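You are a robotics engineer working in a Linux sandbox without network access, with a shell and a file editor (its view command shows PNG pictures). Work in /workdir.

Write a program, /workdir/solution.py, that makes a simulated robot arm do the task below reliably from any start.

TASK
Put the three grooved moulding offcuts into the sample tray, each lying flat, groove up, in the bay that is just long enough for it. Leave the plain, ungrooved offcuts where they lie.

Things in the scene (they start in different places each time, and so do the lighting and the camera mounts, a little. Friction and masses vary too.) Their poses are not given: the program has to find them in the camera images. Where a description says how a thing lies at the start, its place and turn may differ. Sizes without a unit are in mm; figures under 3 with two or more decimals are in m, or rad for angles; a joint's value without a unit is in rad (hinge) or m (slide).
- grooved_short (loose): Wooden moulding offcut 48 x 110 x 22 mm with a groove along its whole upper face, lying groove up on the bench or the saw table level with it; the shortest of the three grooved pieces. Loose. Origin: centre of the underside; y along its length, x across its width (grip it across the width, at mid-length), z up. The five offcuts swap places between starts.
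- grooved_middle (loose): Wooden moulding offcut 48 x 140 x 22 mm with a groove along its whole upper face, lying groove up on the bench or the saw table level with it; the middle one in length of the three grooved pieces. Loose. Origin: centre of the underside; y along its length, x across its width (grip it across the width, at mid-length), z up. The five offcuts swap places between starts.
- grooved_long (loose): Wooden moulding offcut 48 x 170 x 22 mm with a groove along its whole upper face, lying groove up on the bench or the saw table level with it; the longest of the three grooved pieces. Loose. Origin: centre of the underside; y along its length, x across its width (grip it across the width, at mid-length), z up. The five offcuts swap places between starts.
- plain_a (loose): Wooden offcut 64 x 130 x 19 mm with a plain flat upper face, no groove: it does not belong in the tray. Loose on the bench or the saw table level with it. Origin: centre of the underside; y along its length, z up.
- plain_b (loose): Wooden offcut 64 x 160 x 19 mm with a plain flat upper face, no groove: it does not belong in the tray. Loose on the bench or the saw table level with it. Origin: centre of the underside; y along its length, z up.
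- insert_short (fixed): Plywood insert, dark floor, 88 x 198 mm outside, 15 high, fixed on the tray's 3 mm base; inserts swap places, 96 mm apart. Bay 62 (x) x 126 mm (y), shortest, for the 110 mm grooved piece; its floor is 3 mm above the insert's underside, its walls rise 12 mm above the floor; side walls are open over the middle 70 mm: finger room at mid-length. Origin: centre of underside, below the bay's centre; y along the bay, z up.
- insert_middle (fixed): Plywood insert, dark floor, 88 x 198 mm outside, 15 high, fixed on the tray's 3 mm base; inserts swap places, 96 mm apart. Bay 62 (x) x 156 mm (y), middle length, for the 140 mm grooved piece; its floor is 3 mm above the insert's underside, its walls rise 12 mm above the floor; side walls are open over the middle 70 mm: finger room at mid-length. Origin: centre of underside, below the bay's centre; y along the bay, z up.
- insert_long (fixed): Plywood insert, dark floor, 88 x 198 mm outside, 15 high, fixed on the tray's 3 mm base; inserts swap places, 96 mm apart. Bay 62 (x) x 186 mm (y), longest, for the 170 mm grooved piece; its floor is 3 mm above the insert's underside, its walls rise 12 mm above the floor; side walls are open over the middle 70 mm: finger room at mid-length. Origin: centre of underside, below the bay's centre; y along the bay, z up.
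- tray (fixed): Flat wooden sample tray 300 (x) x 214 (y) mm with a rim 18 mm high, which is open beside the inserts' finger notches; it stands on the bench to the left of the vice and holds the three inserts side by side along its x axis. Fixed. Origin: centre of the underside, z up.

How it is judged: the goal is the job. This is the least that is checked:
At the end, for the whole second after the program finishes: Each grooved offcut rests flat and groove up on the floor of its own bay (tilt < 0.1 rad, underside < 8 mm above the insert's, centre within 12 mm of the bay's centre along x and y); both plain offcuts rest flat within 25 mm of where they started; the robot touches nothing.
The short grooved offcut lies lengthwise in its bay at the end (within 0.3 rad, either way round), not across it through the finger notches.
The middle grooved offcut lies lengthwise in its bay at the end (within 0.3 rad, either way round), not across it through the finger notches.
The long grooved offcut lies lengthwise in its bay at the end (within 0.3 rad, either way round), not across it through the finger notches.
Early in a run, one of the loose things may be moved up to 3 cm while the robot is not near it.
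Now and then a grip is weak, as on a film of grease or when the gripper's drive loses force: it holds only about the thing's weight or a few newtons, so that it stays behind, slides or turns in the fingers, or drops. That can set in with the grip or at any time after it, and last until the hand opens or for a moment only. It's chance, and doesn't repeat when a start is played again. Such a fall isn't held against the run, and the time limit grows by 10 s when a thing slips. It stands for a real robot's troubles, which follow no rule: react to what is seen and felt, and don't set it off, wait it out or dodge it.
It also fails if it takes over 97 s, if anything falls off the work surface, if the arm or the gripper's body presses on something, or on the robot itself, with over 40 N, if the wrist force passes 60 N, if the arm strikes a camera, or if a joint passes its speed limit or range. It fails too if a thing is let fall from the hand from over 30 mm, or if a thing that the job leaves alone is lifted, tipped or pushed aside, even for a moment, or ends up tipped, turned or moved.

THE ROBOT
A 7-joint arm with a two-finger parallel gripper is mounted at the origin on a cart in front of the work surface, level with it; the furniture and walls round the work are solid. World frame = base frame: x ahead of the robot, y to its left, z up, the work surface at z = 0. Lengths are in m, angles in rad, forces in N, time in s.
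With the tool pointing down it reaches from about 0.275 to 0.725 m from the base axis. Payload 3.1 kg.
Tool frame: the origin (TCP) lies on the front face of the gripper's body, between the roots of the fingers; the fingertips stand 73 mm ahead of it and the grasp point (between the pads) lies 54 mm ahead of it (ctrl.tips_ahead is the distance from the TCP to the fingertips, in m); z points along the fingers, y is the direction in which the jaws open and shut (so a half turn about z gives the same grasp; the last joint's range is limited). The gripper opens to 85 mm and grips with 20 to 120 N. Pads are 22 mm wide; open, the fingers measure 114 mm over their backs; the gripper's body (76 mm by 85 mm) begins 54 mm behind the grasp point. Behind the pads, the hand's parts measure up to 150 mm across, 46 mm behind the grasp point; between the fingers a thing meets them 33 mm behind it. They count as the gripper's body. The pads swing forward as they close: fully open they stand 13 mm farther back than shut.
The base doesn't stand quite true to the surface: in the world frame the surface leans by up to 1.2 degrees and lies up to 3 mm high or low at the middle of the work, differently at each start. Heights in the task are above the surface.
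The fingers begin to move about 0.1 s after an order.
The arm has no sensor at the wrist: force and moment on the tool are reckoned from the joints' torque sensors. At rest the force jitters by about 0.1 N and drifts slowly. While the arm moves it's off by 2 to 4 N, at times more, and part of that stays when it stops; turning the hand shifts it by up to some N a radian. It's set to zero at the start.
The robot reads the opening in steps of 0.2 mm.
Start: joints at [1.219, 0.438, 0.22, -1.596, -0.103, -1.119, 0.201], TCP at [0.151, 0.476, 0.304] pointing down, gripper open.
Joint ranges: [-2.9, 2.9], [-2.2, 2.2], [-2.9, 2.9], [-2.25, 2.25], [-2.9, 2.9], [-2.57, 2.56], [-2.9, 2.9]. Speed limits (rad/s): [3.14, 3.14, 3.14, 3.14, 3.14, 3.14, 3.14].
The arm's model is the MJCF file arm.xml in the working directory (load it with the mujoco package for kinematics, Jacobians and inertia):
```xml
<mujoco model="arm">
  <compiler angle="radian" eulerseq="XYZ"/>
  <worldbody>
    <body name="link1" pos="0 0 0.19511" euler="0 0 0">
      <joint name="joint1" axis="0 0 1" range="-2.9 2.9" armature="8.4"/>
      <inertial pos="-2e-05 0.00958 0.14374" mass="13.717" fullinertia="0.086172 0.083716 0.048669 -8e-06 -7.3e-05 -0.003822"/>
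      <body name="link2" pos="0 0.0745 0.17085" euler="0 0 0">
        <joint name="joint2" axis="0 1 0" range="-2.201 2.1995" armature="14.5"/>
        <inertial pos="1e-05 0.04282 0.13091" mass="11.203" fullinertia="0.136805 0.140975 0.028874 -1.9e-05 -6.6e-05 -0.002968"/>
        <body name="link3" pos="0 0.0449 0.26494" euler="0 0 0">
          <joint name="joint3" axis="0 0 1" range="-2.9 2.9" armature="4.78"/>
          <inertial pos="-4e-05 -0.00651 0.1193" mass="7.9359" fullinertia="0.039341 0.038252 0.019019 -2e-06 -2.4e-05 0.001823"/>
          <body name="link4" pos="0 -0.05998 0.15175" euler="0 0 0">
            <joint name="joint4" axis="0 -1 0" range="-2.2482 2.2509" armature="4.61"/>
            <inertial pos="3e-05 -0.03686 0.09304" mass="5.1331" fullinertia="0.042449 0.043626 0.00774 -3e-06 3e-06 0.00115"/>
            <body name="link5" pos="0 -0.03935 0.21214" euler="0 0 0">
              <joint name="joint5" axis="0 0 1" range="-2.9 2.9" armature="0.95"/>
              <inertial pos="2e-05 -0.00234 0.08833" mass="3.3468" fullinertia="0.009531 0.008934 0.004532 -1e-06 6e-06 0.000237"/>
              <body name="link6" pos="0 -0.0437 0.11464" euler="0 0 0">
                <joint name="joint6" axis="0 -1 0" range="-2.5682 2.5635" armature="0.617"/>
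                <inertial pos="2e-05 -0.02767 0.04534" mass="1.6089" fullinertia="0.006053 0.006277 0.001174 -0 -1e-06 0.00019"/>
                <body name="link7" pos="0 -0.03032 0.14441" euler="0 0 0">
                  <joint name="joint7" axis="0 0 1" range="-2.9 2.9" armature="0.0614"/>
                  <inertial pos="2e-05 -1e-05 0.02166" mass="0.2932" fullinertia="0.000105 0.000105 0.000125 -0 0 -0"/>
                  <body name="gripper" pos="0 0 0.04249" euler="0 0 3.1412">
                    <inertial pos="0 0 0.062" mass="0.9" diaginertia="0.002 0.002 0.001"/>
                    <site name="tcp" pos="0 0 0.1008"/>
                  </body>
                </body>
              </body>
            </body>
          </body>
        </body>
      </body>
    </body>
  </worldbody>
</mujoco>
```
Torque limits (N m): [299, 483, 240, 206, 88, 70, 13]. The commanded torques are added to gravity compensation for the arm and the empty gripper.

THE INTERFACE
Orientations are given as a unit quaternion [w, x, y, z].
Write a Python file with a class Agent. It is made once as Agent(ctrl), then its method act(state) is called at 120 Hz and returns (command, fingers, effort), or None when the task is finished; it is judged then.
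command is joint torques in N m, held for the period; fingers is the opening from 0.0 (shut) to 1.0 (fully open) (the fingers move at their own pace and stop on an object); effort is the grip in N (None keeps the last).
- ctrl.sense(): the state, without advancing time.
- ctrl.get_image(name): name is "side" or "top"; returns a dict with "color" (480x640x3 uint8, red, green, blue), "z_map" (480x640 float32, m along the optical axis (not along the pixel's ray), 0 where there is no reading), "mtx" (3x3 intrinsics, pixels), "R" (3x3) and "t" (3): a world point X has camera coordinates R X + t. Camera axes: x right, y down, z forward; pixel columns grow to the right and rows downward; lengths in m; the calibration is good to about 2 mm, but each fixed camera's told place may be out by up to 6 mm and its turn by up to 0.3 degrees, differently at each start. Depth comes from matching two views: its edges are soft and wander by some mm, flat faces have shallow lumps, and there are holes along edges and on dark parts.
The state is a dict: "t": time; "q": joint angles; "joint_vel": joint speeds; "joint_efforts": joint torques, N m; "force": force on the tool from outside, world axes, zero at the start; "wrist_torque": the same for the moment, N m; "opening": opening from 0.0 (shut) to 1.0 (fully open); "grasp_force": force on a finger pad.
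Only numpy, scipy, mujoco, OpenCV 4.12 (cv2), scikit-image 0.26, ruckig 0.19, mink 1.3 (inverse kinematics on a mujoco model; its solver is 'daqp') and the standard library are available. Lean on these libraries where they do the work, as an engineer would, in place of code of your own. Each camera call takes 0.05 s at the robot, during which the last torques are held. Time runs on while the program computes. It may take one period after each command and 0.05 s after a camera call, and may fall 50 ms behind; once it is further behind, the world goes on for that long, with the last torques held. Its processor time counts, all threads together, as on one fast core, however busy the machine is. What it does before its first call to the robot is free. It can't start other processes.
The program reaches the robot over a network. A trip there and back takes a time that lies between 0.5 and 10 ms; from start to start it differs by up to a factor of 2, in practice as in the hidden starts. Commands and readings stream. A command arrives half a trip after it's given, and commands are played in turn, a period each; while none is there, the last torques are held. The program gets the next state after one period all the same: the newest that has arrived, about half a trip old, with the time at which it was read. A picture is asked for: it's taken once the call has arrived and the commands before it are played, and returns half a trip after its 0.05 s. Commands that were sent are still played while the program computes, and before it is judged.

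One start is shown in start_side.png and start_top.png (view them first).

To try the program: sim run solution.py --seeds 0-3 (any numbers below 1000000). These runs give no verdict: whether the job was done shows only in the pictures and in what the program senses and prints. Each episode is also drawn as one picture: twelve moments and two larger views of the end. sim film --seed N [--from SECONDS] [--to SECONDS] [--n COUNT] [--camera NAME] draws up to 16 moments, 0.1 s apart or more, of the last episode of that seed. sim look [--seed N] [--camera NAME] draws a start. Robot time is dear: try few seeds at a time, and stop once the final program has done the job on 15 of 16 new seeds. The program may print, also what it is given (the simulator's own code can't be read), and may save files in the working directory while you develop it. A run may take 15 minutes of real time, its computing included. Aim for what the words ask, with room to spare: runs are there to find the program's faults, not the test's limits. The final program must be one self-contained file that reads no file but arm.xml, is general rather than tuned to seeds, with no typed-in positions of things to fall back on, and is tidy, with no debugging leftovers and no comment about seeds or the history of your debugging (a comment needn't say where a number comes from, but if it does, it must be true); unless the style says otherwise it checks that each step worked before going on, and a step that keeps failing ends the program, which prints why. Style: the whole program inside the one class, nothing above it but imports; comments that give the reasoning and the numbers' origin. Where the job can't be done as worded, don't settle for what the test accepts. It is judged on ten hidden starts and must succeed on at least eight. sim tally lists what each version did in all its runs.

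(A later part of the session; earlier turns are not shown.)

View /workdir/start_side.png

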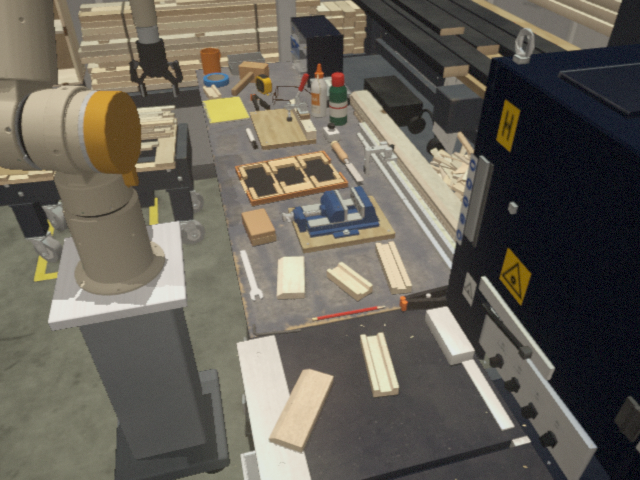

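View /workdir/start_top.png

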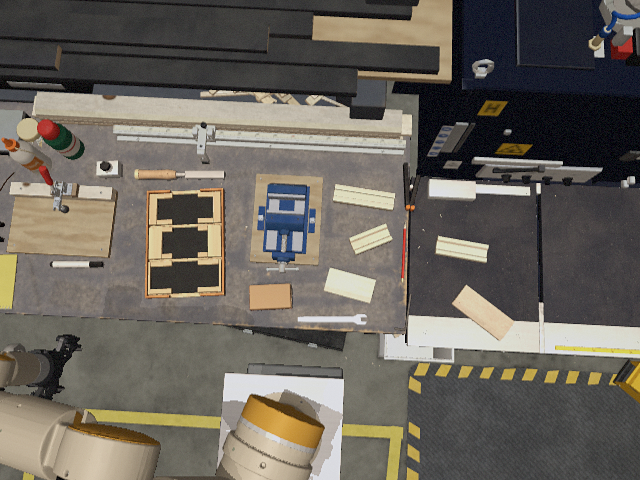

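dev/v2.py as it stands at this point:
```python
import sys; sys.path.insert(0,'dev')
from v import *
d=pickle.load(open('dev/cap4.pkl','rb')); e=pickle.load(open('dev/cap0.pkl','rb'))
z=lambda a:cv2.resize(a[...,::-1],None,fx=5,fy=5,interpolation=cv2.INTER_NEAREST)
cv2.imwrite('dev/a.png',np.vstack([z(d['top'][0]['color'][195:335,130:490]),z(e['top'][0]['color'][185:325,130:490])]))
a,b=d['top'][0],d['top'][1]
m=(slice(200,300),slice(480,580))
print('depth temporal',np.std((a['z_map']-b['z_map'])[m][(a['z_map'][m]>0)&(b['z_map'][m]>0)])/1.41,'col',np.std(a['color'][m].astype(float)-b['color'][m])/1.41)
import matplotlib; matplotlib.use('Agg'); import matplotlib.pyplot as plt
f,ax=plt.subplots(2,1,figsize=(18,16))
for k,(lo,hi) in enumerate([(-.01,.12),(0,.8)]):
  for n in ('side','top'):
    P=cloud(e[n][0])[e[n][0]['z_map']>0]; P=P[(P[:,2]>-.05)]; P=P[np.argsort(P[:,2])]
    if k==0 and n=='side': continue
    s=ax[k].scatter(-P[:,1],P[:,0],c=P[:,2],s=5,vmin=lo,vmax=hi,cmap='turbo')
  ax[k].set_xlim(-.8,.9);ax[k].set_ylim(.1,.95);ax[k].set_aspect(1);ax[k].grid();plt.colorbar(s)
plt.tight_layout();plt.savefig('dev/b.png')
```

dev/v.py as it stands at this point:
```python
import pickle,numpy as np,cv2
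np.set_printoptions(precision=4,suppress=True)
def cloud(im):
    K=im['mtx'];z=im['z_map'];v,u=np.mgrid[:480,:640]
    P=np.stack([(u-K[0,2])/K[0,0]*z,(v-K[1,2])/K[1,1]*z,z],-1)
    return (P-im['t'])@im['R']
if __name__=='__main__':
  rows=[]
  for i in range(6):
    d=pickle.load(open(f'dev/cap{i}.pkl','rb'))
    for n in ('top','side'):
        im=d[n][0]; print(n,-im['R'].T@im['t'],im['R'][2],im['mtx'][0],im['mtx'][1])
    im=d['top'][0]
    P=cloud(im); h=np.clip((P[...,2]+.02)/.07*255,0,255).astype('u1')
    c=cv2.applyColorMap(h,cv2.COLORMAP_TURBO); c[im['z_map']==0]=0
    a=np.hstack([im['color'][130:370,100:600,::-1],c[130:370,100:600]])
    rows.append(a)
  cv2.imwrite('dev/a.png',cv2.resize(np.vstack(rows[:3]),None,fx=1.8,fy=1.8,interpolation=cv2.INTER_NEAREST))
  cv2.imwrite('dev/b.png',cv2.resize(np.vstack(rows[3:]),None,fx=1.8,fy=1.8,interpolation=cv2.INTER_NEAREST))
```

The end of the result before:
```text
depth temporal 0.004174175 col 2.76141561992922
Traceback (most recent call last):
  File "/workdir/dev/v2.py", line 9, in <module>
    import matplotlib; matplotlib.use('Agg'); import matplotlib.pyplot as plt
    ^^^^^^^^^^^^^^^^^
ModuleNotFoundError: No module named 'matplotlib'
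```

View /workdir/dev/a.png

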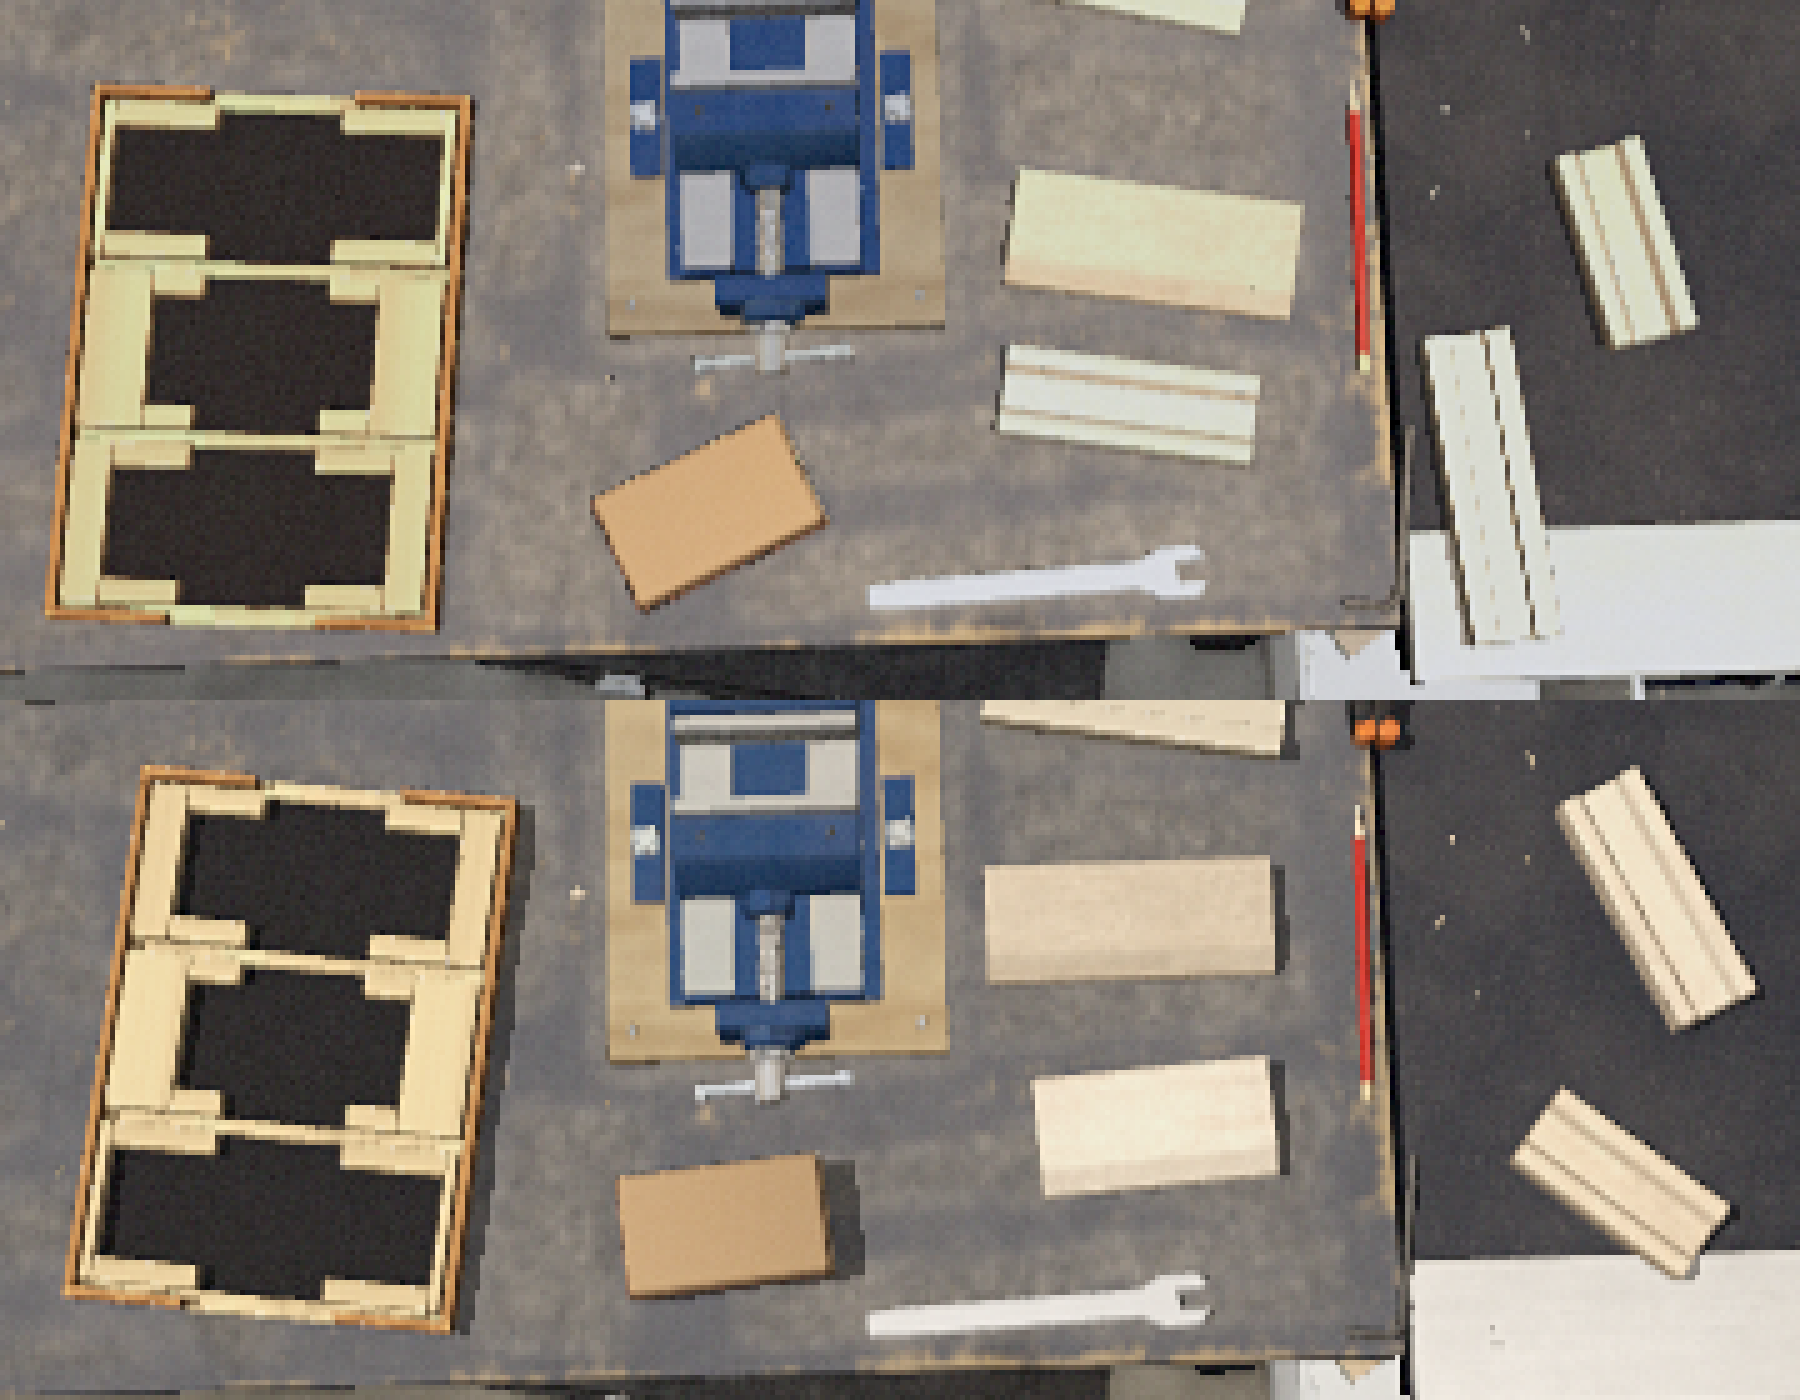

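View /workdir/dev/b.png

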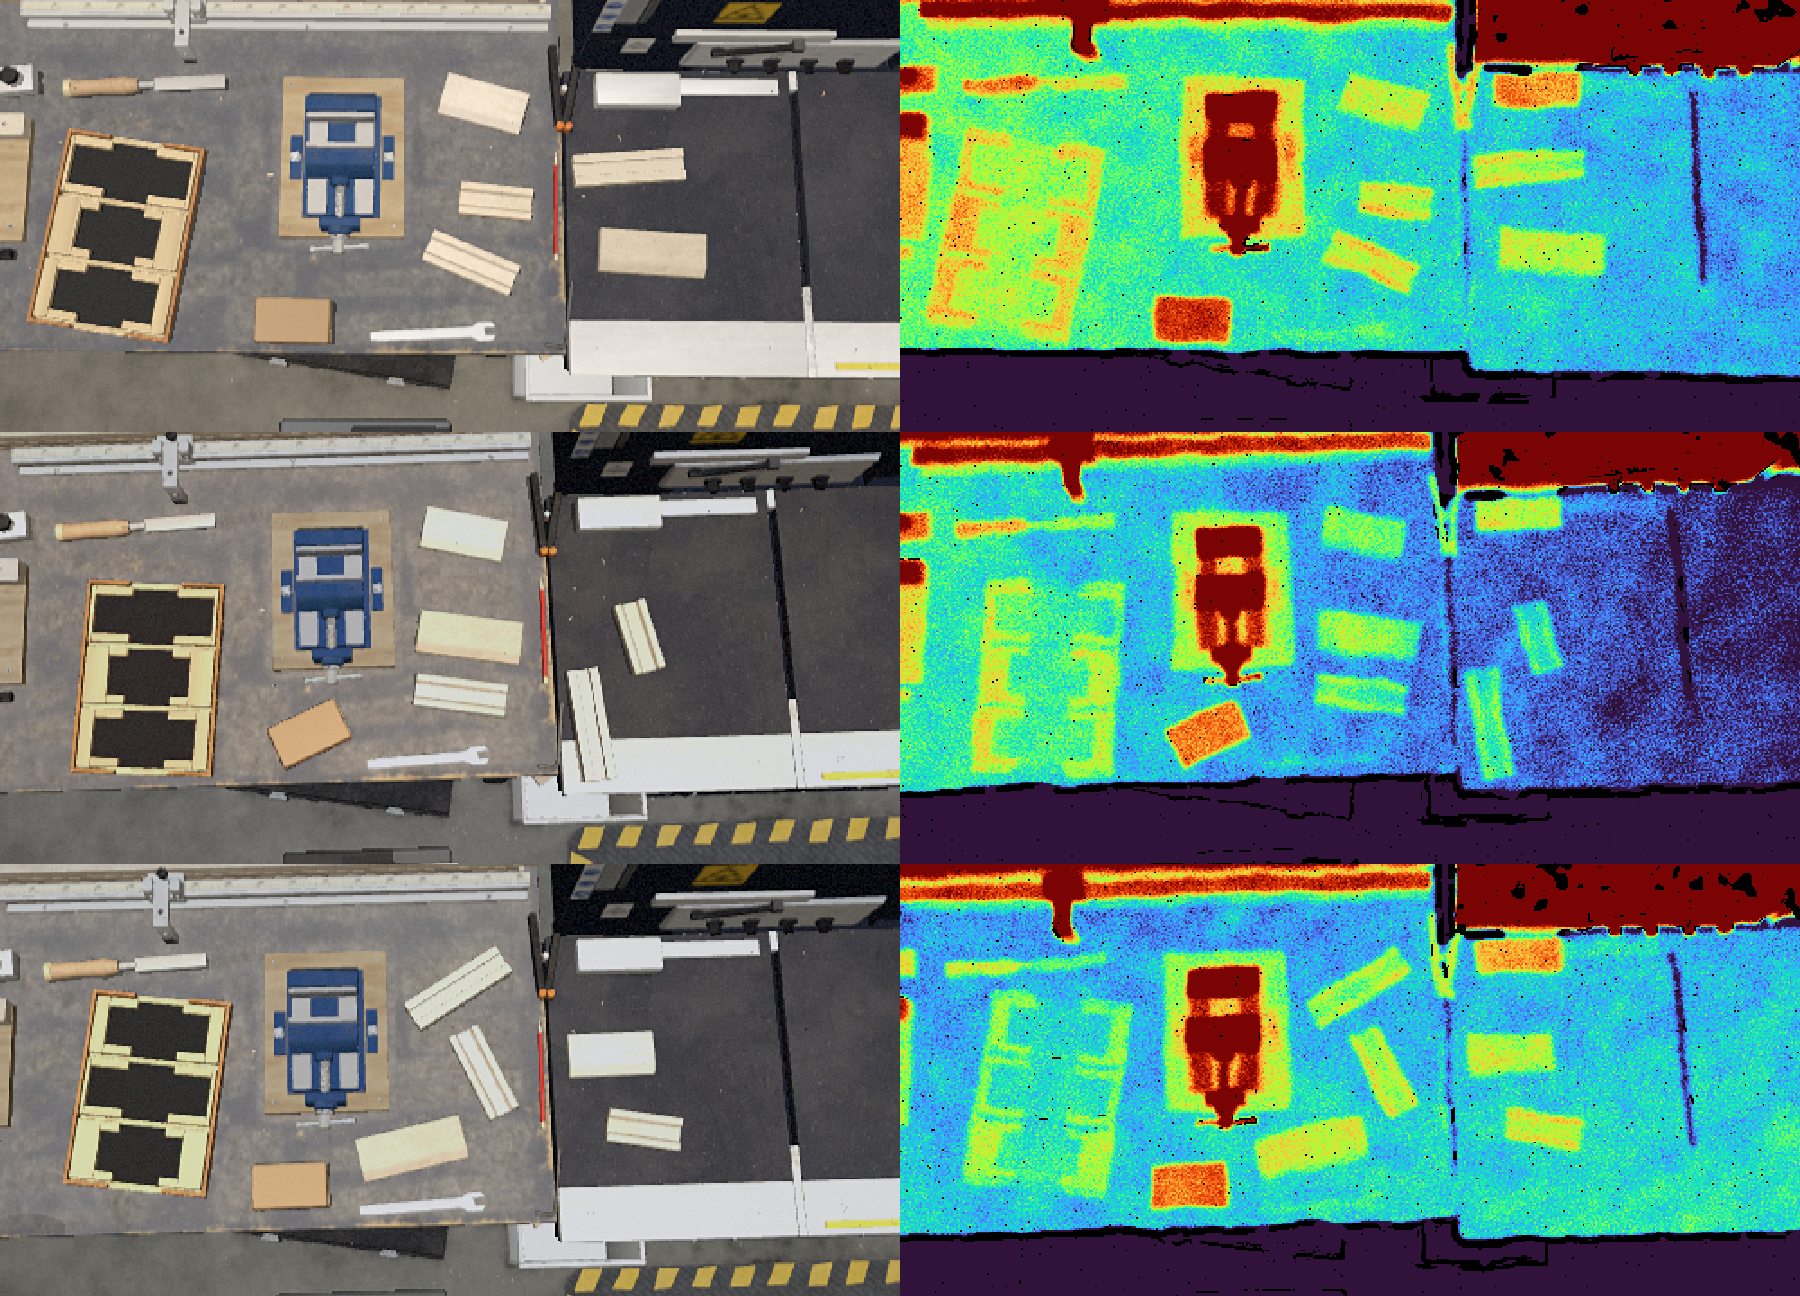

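```bash
cd /workdir; cat > dev/v2.py <<'E'
import sys; sys.path.insert(0,'dev')
from v import *
e=pickle.load(open('dev/cap1.pkl','rb'))
out=[]
for k,(lo,hi) in enumerate([(0,.12),(0,.8)]):
  img=np.zeros((800,1700,3),'u1')
  P=np.vstack([cloud(e[n][0])[e[n][0]['z_map']>0] for n in (('top',) if k==0 else ('side','top'))]); P=P[(P[:,2]>-.05)]; P=P[np.argsort(P[:,2])]
  c=cv2.applyColorMap(np.clip((P[:,2:]-lo)/(hi-lo)*255,0,255).astype('u1'),cv2.COLORMAP_TURBO)[:,0]
  for p,cc in zip(P,c):
    cv2.circle(img,(int((.85-p[1])*1000),int((.95-p[0])*1000)),2,cc.tolist(),-1)
  for y in np.arange(-.8,.85,.1):
    u=int((.85-y)*1000);cv2.line(img,(u,0),(u,800),(255,255,255),1);cv2.putText(img,'%.1f'%y,(u,790),0,.5,(255,255,255))
  for x in np.arange(.2,.95,.1):
    u=int((.95-x)*1000);cv2.line(img,(0,u),(1700,u),(255,255,255),1);cv2.putText(img,'%.1f'%x,(0,u),0,.5,(255,255,255))
  cv2.circle(img,(850,950),725,(0,0,255),1)
  out.append(img)
cv2.imwrite('dev/b.png',np.vstack(out))
E
python3 dev/v2.py; python3 -c "
import mink,ruckig,inspect;print(inspect.signature(mink.solve_ik),inspect.signature(mink.FrameTask.__init__))"
```

View /workdir/dev/b.png

```text
(configuration: mink.configuration.Configuration, tasks: Sequence[mink.tasks.task.BaseTask], dt: float, solver: str, damping: float = 1e-12, safety_break: bool = False, limits: Optional[Sequence[mink.limits.limit.Limit]] = None, constraints: Optional[Sequence[mink.tasks.task.Task]] = None, **kwargs) -> numpy.ndarray (self, frame_name: 'str | int', frame_type: 'str', position_cost: 'npt.ArrayLike', orientation_cost: 'npt.ArrayLike', gain: 'float' = 1.0, lm_damping: 'float' = 0.0)
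```

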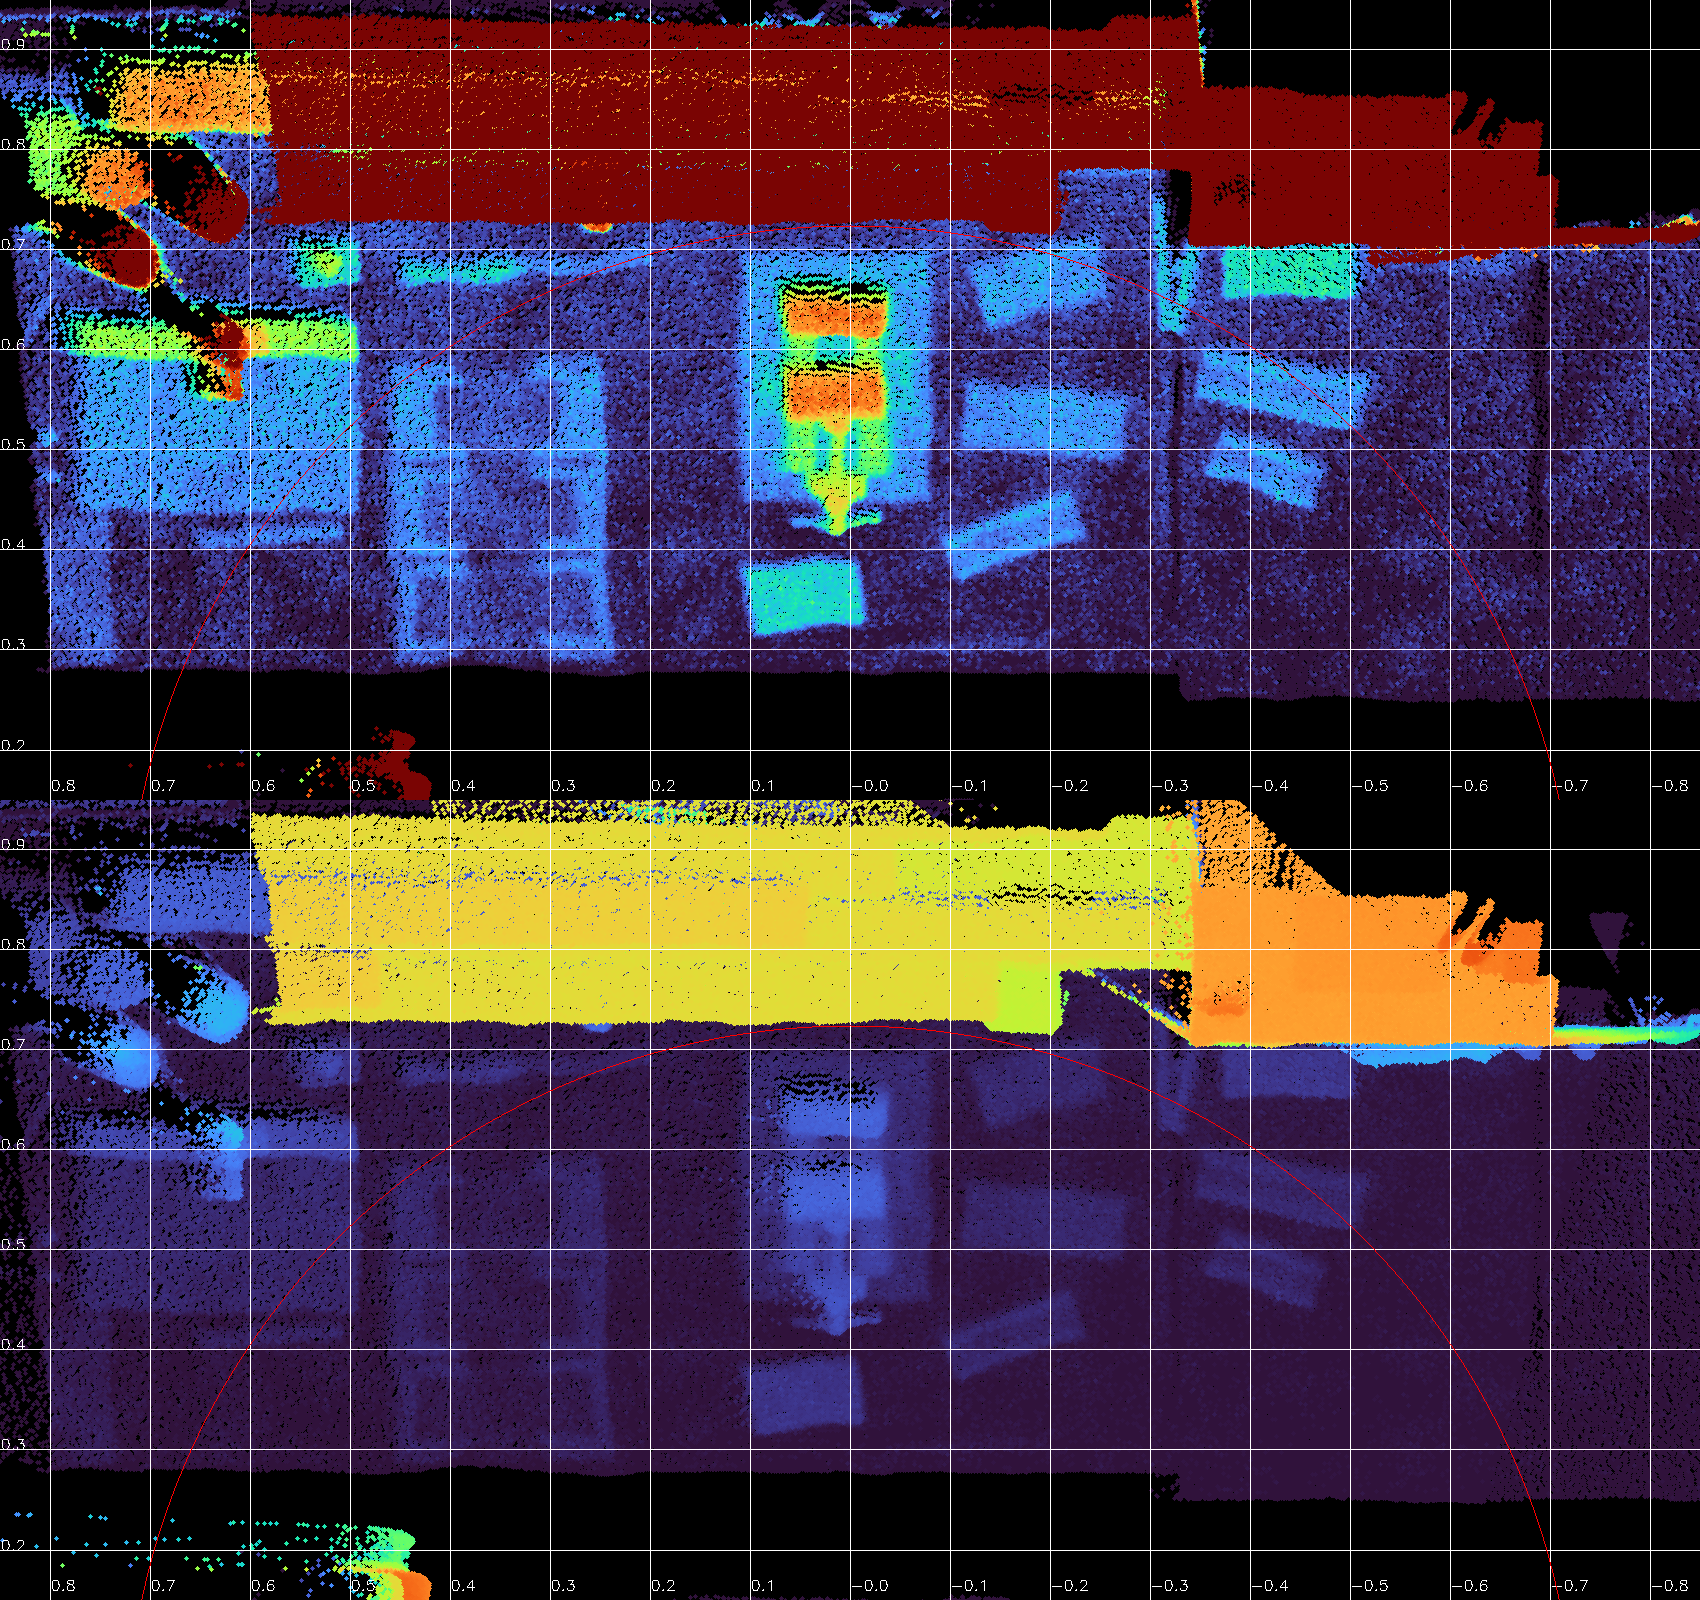

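```bash
cd /workdir; cat > dev/v3.py <<'E'
import sys; sys.path.insert(0,'dev')
from v import *
import mujoco
e=pickle.load(open('dev/cap1.pkl','rb'))
P=np.vstack([cloud(im)[im['z_map']>0] for n in ('side','top') for im in e[n][:1]])
out=[]
for lo,hi in [(-.6,-.35),(-.33,-.22),(-.22,-.12),(-.1,.5)]:
  img=np.zeros((700,450,3),'u1')
  Q=P[(P[:,1]>lo)&(P[:,1]<hi)]
  for x in np.arange(.5,.95,.1): u=int((x-.5)*1000);cv2.line(img,(u,0),(u,700),(90,90,90));cv2.putText(img,'%.1f'%x,(u,690),0,.5,(255,255,255))
  for z in np.arange(0,.65,.1): u=int((.65-z)*1000);cv2.line(img,(0,u),(450,u),(90,90,90));cv2.putText(img,'%.1f'%z,(0,u),0,.5,(255,255,255))
  for p in Q: cv2.circle(img,(int((p[0]-.5)*1000),int((.65-p[2])*1000)),1,(0,255,255),-1)
  out.append(img)
s=e['side'][0]['color'][:300,:,::-1]
cv2.imwrite('dev/b.png',np.vstack([np.hstack(out),cv2.resize(s,(1800,844))]))
for i in range(6):
  e=pickle.load(open(f'dev/cap{i}.pkl','rb'));P=cloud(e['top'][0])[e['top'][0]['z_map']>0]
  Q=P[(P[:,2]>.3)&(P[:,0]>.5)]
  print([round(float(np.percentile(Q[(Q[:,1]>a)&(Q[:,1]<b),0],.5)),3) for a,b in [(-.6,-.35),(-.21,-.12),(-.1,.5)]])
E
python3 dev/v3.py
```

View /workdir/dev/b.png

```text
[0.718, 0.733, 0.744]
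[0.706, 0.719, 0.729]
[0.717, 0.731, 0.745]
[0.718, 0.731, 0.745]
[0.713, 0.728, 0.74]
[0.712, 0.699, 0.742]
```

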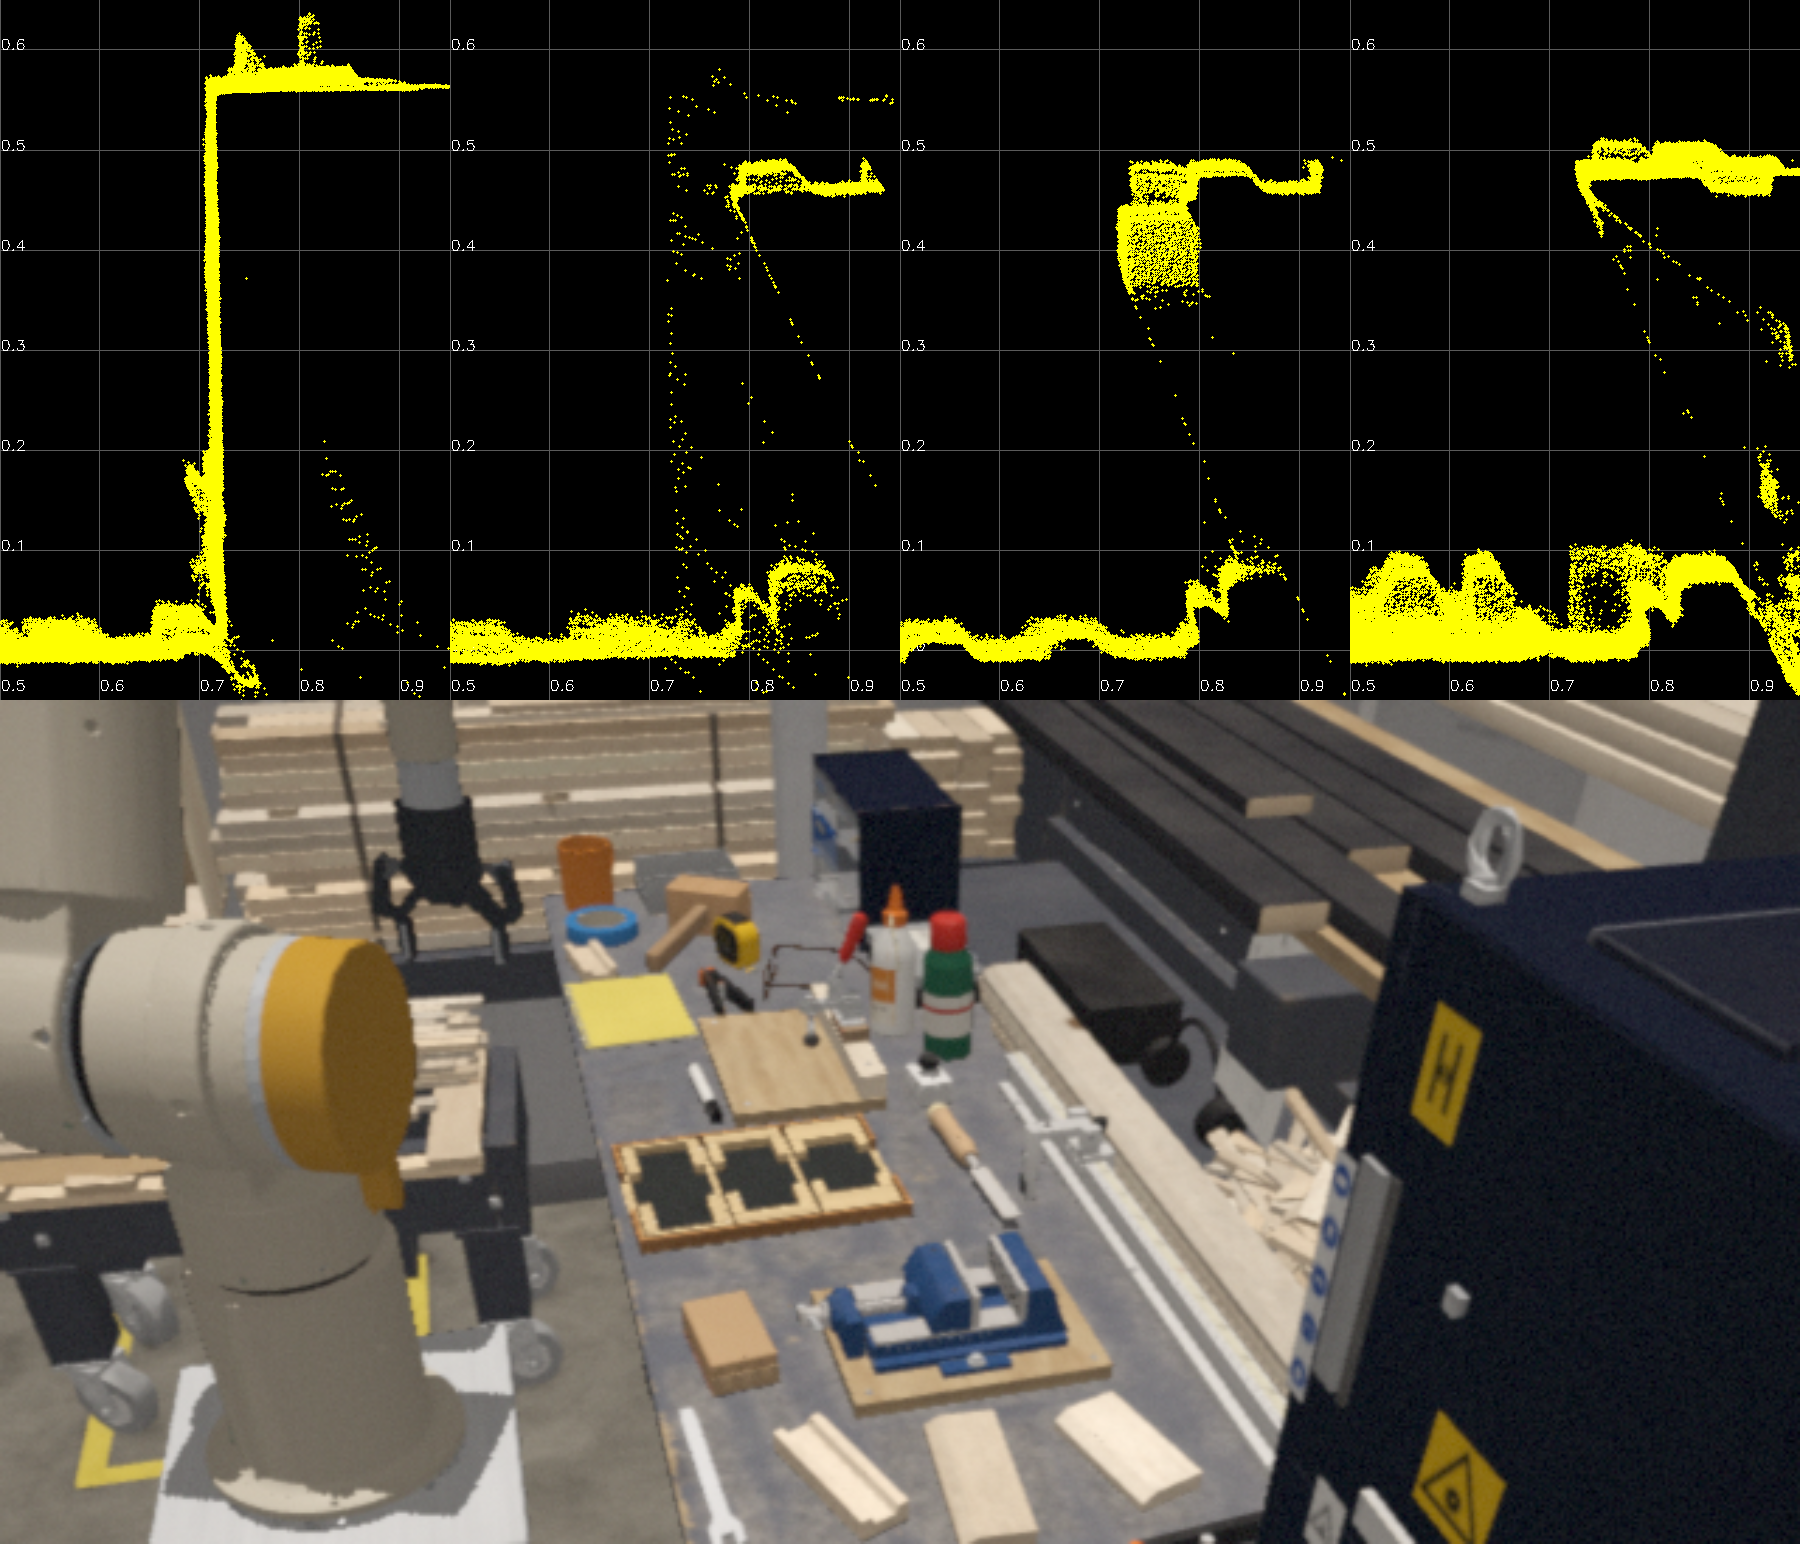

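```bash
cd /workdir; cat > dev/m1.py <<'E'
import numpy as np, pickle, time, os, mujoco, mink, ruckig
from scipy.interpolate import CubicSpline
from scipy.spatial.transform import Rotation as Rot, Slerp
class Agent:
    def __init__(s, ctrl):
        s.m=mujoco.MjModel.from_xml_path('arm.xml'); s.m.opt.gravity[:]=0; s.d=mujoco.MjData(s.m)
        s.cfg=mink.Configuration(s.m)
        s.ft=mink.FrameTask('tcp','site',1.,.4); s.pt=mink.PostureTask(s.m,[0,0,.05,0,0,0,0]); s.pt.set_target(np.zeros(7))
        s.lim=[mink.ConfigurationLimit(s.m,min_distance_from_limits=.05)]
        s.c=ctrl; s.st=ctrl.sense(); s.q=s.st['q'].copy(); s.v=np.zeros(7); s.a=np.zeros(7); s.I=np.zeros(7)
        s.f=1.; s.log=[]; s.pics=[]; s.job=s.run(); s.rest=False
    def ik(s,p,R,q):
        s.cfg.update(q); s.ft.set_target(mink.SE3.from_rotation_and_translation(mink.SO3.from_matrix(R),p-R[:,2]*.0726))
        for i in range(60):
            v=mink.solve_ik(s.cfg,[s.ft,s.pt],1.,'daqp',damping=1e-4,limits=s.lim)
            s.cfg.integrate_inplace(v*min(1,.3/max(abs(v).max(),1e-9)),1.)
            if abs(v).max()<1e-4: break
        return s.cfg.q.copy()
    def go(s,q1,vm=1.,am=2.5):
        i=ruckig.InputParameter(7); i.current_position=s.q; i.target_position=q1; i.max_velocity=[vm]*7;i.max_acceleration=[am]*7;i.max_jerk=[12]*7
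        i.synchronization=ruckig.Synchronization.Phase
        tr=ruckig.Trajectory(7); ruckig.Ruckig(7).calculate(i,tr)
        yield
        t0=s.st['t']
        while s.st['t']-t0<tr.duration+.5:
            s.q,s.v,s.a=map(np.array,tr.at_time(min(s.st['t']-t0,tr.duration))); yield
        s.v*=0;s.a*=0
    def pose(s,p,yaw,tilt=0,az=0):
        return Rot.from_rotvec(-tilt*np.array([-np.sin(az),np.cos(az),0])).as_matrix()@Rot.from_euler('z',yaw).as_matrix()@np.diag([1.,-1,-1])
    def snap(s):
        s.rest=True; yield
        s.pics.append(dict(top=[s.c.get_image('top') for i in range(2)],side=[s.c.get_image('side')],st=s.c.sense()))
        s.rest=False; yield
    def run(s):
        yield from s.snap()
        for p,yaw,tilt,az,f in [((.45,.35,.15),np.pi/2,0,0,1),((.58,.22,.12),np.pi,.9,.4,0),((.6,-.22,.1),np.pi,.9,-.3,0),((.6,-.22,.1),np.pi,0,0,0),((.45,0,.15),np.pi,0,0,.6)]:
            s.f=f
            q=s.ik(np.array(p),s.pose(p,yaw,tilt,az),s.q); print(q.round(2))
            yield from s.go(q); yield from s.snap()
        pickle.dump((s.log,s.pics),open('dev/m1.pkl','wb'))
    def act(s,st):
        s.st=st
        try: next(s.job)
        except StopIteration: return None
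        e=s.q-st['q']; ev=s.v-st['joint_vel']
        w=np.array([14,14,14,14,18,18,25.])
        s.I+=e/120
        s.d.qpos[:]=st['q']; s.d.qvel[:]=s.v; s.d.qacc[:]=s.a+w*w*e+1.6*w*ev+w**3*.2*s.I
        mujoco.mj_inverse(s.m,s.d); tau=s.d.qfrc_inverse.copy()
        if s.rest: tau*=0
        s.log.append(np.r_[st['t'],s.q,s.v,s.a,st['q'],st['joint_vel'],tau,st['force'],st['opening'],st['joint_efforts']])
        return tau,s.f,40
E
python3 - <<'E'
import sys;sys.path.insert(0,'dev')
import numpy as np,m1,time
class C:
    def sense(s): return {'q':np.array([1.219, 0.438, 0.22, -1.596, -0.103, -1.119, 0.201])}
a=m1.Agent(C()); q=a.q
a.cfg.update(q);print(a.cfg.get_transform_frame_to_world('tcp','site').as_matrix().round(3))
for p,yaw,tilt,az,f in [((.45,.35,.15),np.pi/2,0,0,1),((.58,.22,.12),np.pi,.9,.4,0),((.6,-.22,.1),np.pi,.9,-.3,0),((.6,-.22,.1),np.pi,0,0,0),((.45,0,.15),np.pi,0,0,.6)]:
    t=time.time();q=a.ik(np.array(p),a.pose(p,yaw,tilt,az),q);print(q.round(2),a.ft.compute_error(a.cfg).round(4),time.time()-t)
E
```

```text
[[ 0.303  0.953 -0.     0.152]
 [ 0.953 -0.303 -0.     0.476]
 [-0.    -0.    -1.     0.304]
 [ 0.     0.     0.     1.   ]]
[ 0.76  0.75  0.   -1.34 -0.   -1.05 -0.81] [ 0.  0. -0.  0.  0. -0.] 0.002788066864013672
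[ 0.52  0.78 -0.04 -2.2   0.09  0.73 -2.73] [ 0.001  -0.0008 -0.0017 -0.0028 -0.0012 -0.    ] 0.0022208690643310547
[ 0.11  1.14 -0.51 -2.09 -0.19  0.93 -2.85] [ 0.0002 -0.0004 -0.0008  0.0033 -0.0016 -0.0064] 0.0011188983917236328
[-0.77  0.81  0.86 -1.55 -0.69 -1.1  -2.85] [-0.0031 -0.0077 -0.0047 -0.0282  0.0101 -0.0247] 0.002285480499267578
[-0.05  0.44  0.25 -1.91 -0.16 -0.81 -2.85] [-0.0003 -0.0026 -0.001  -0.0116  0.0025 -0.0073] 0.0012180805206298828
```

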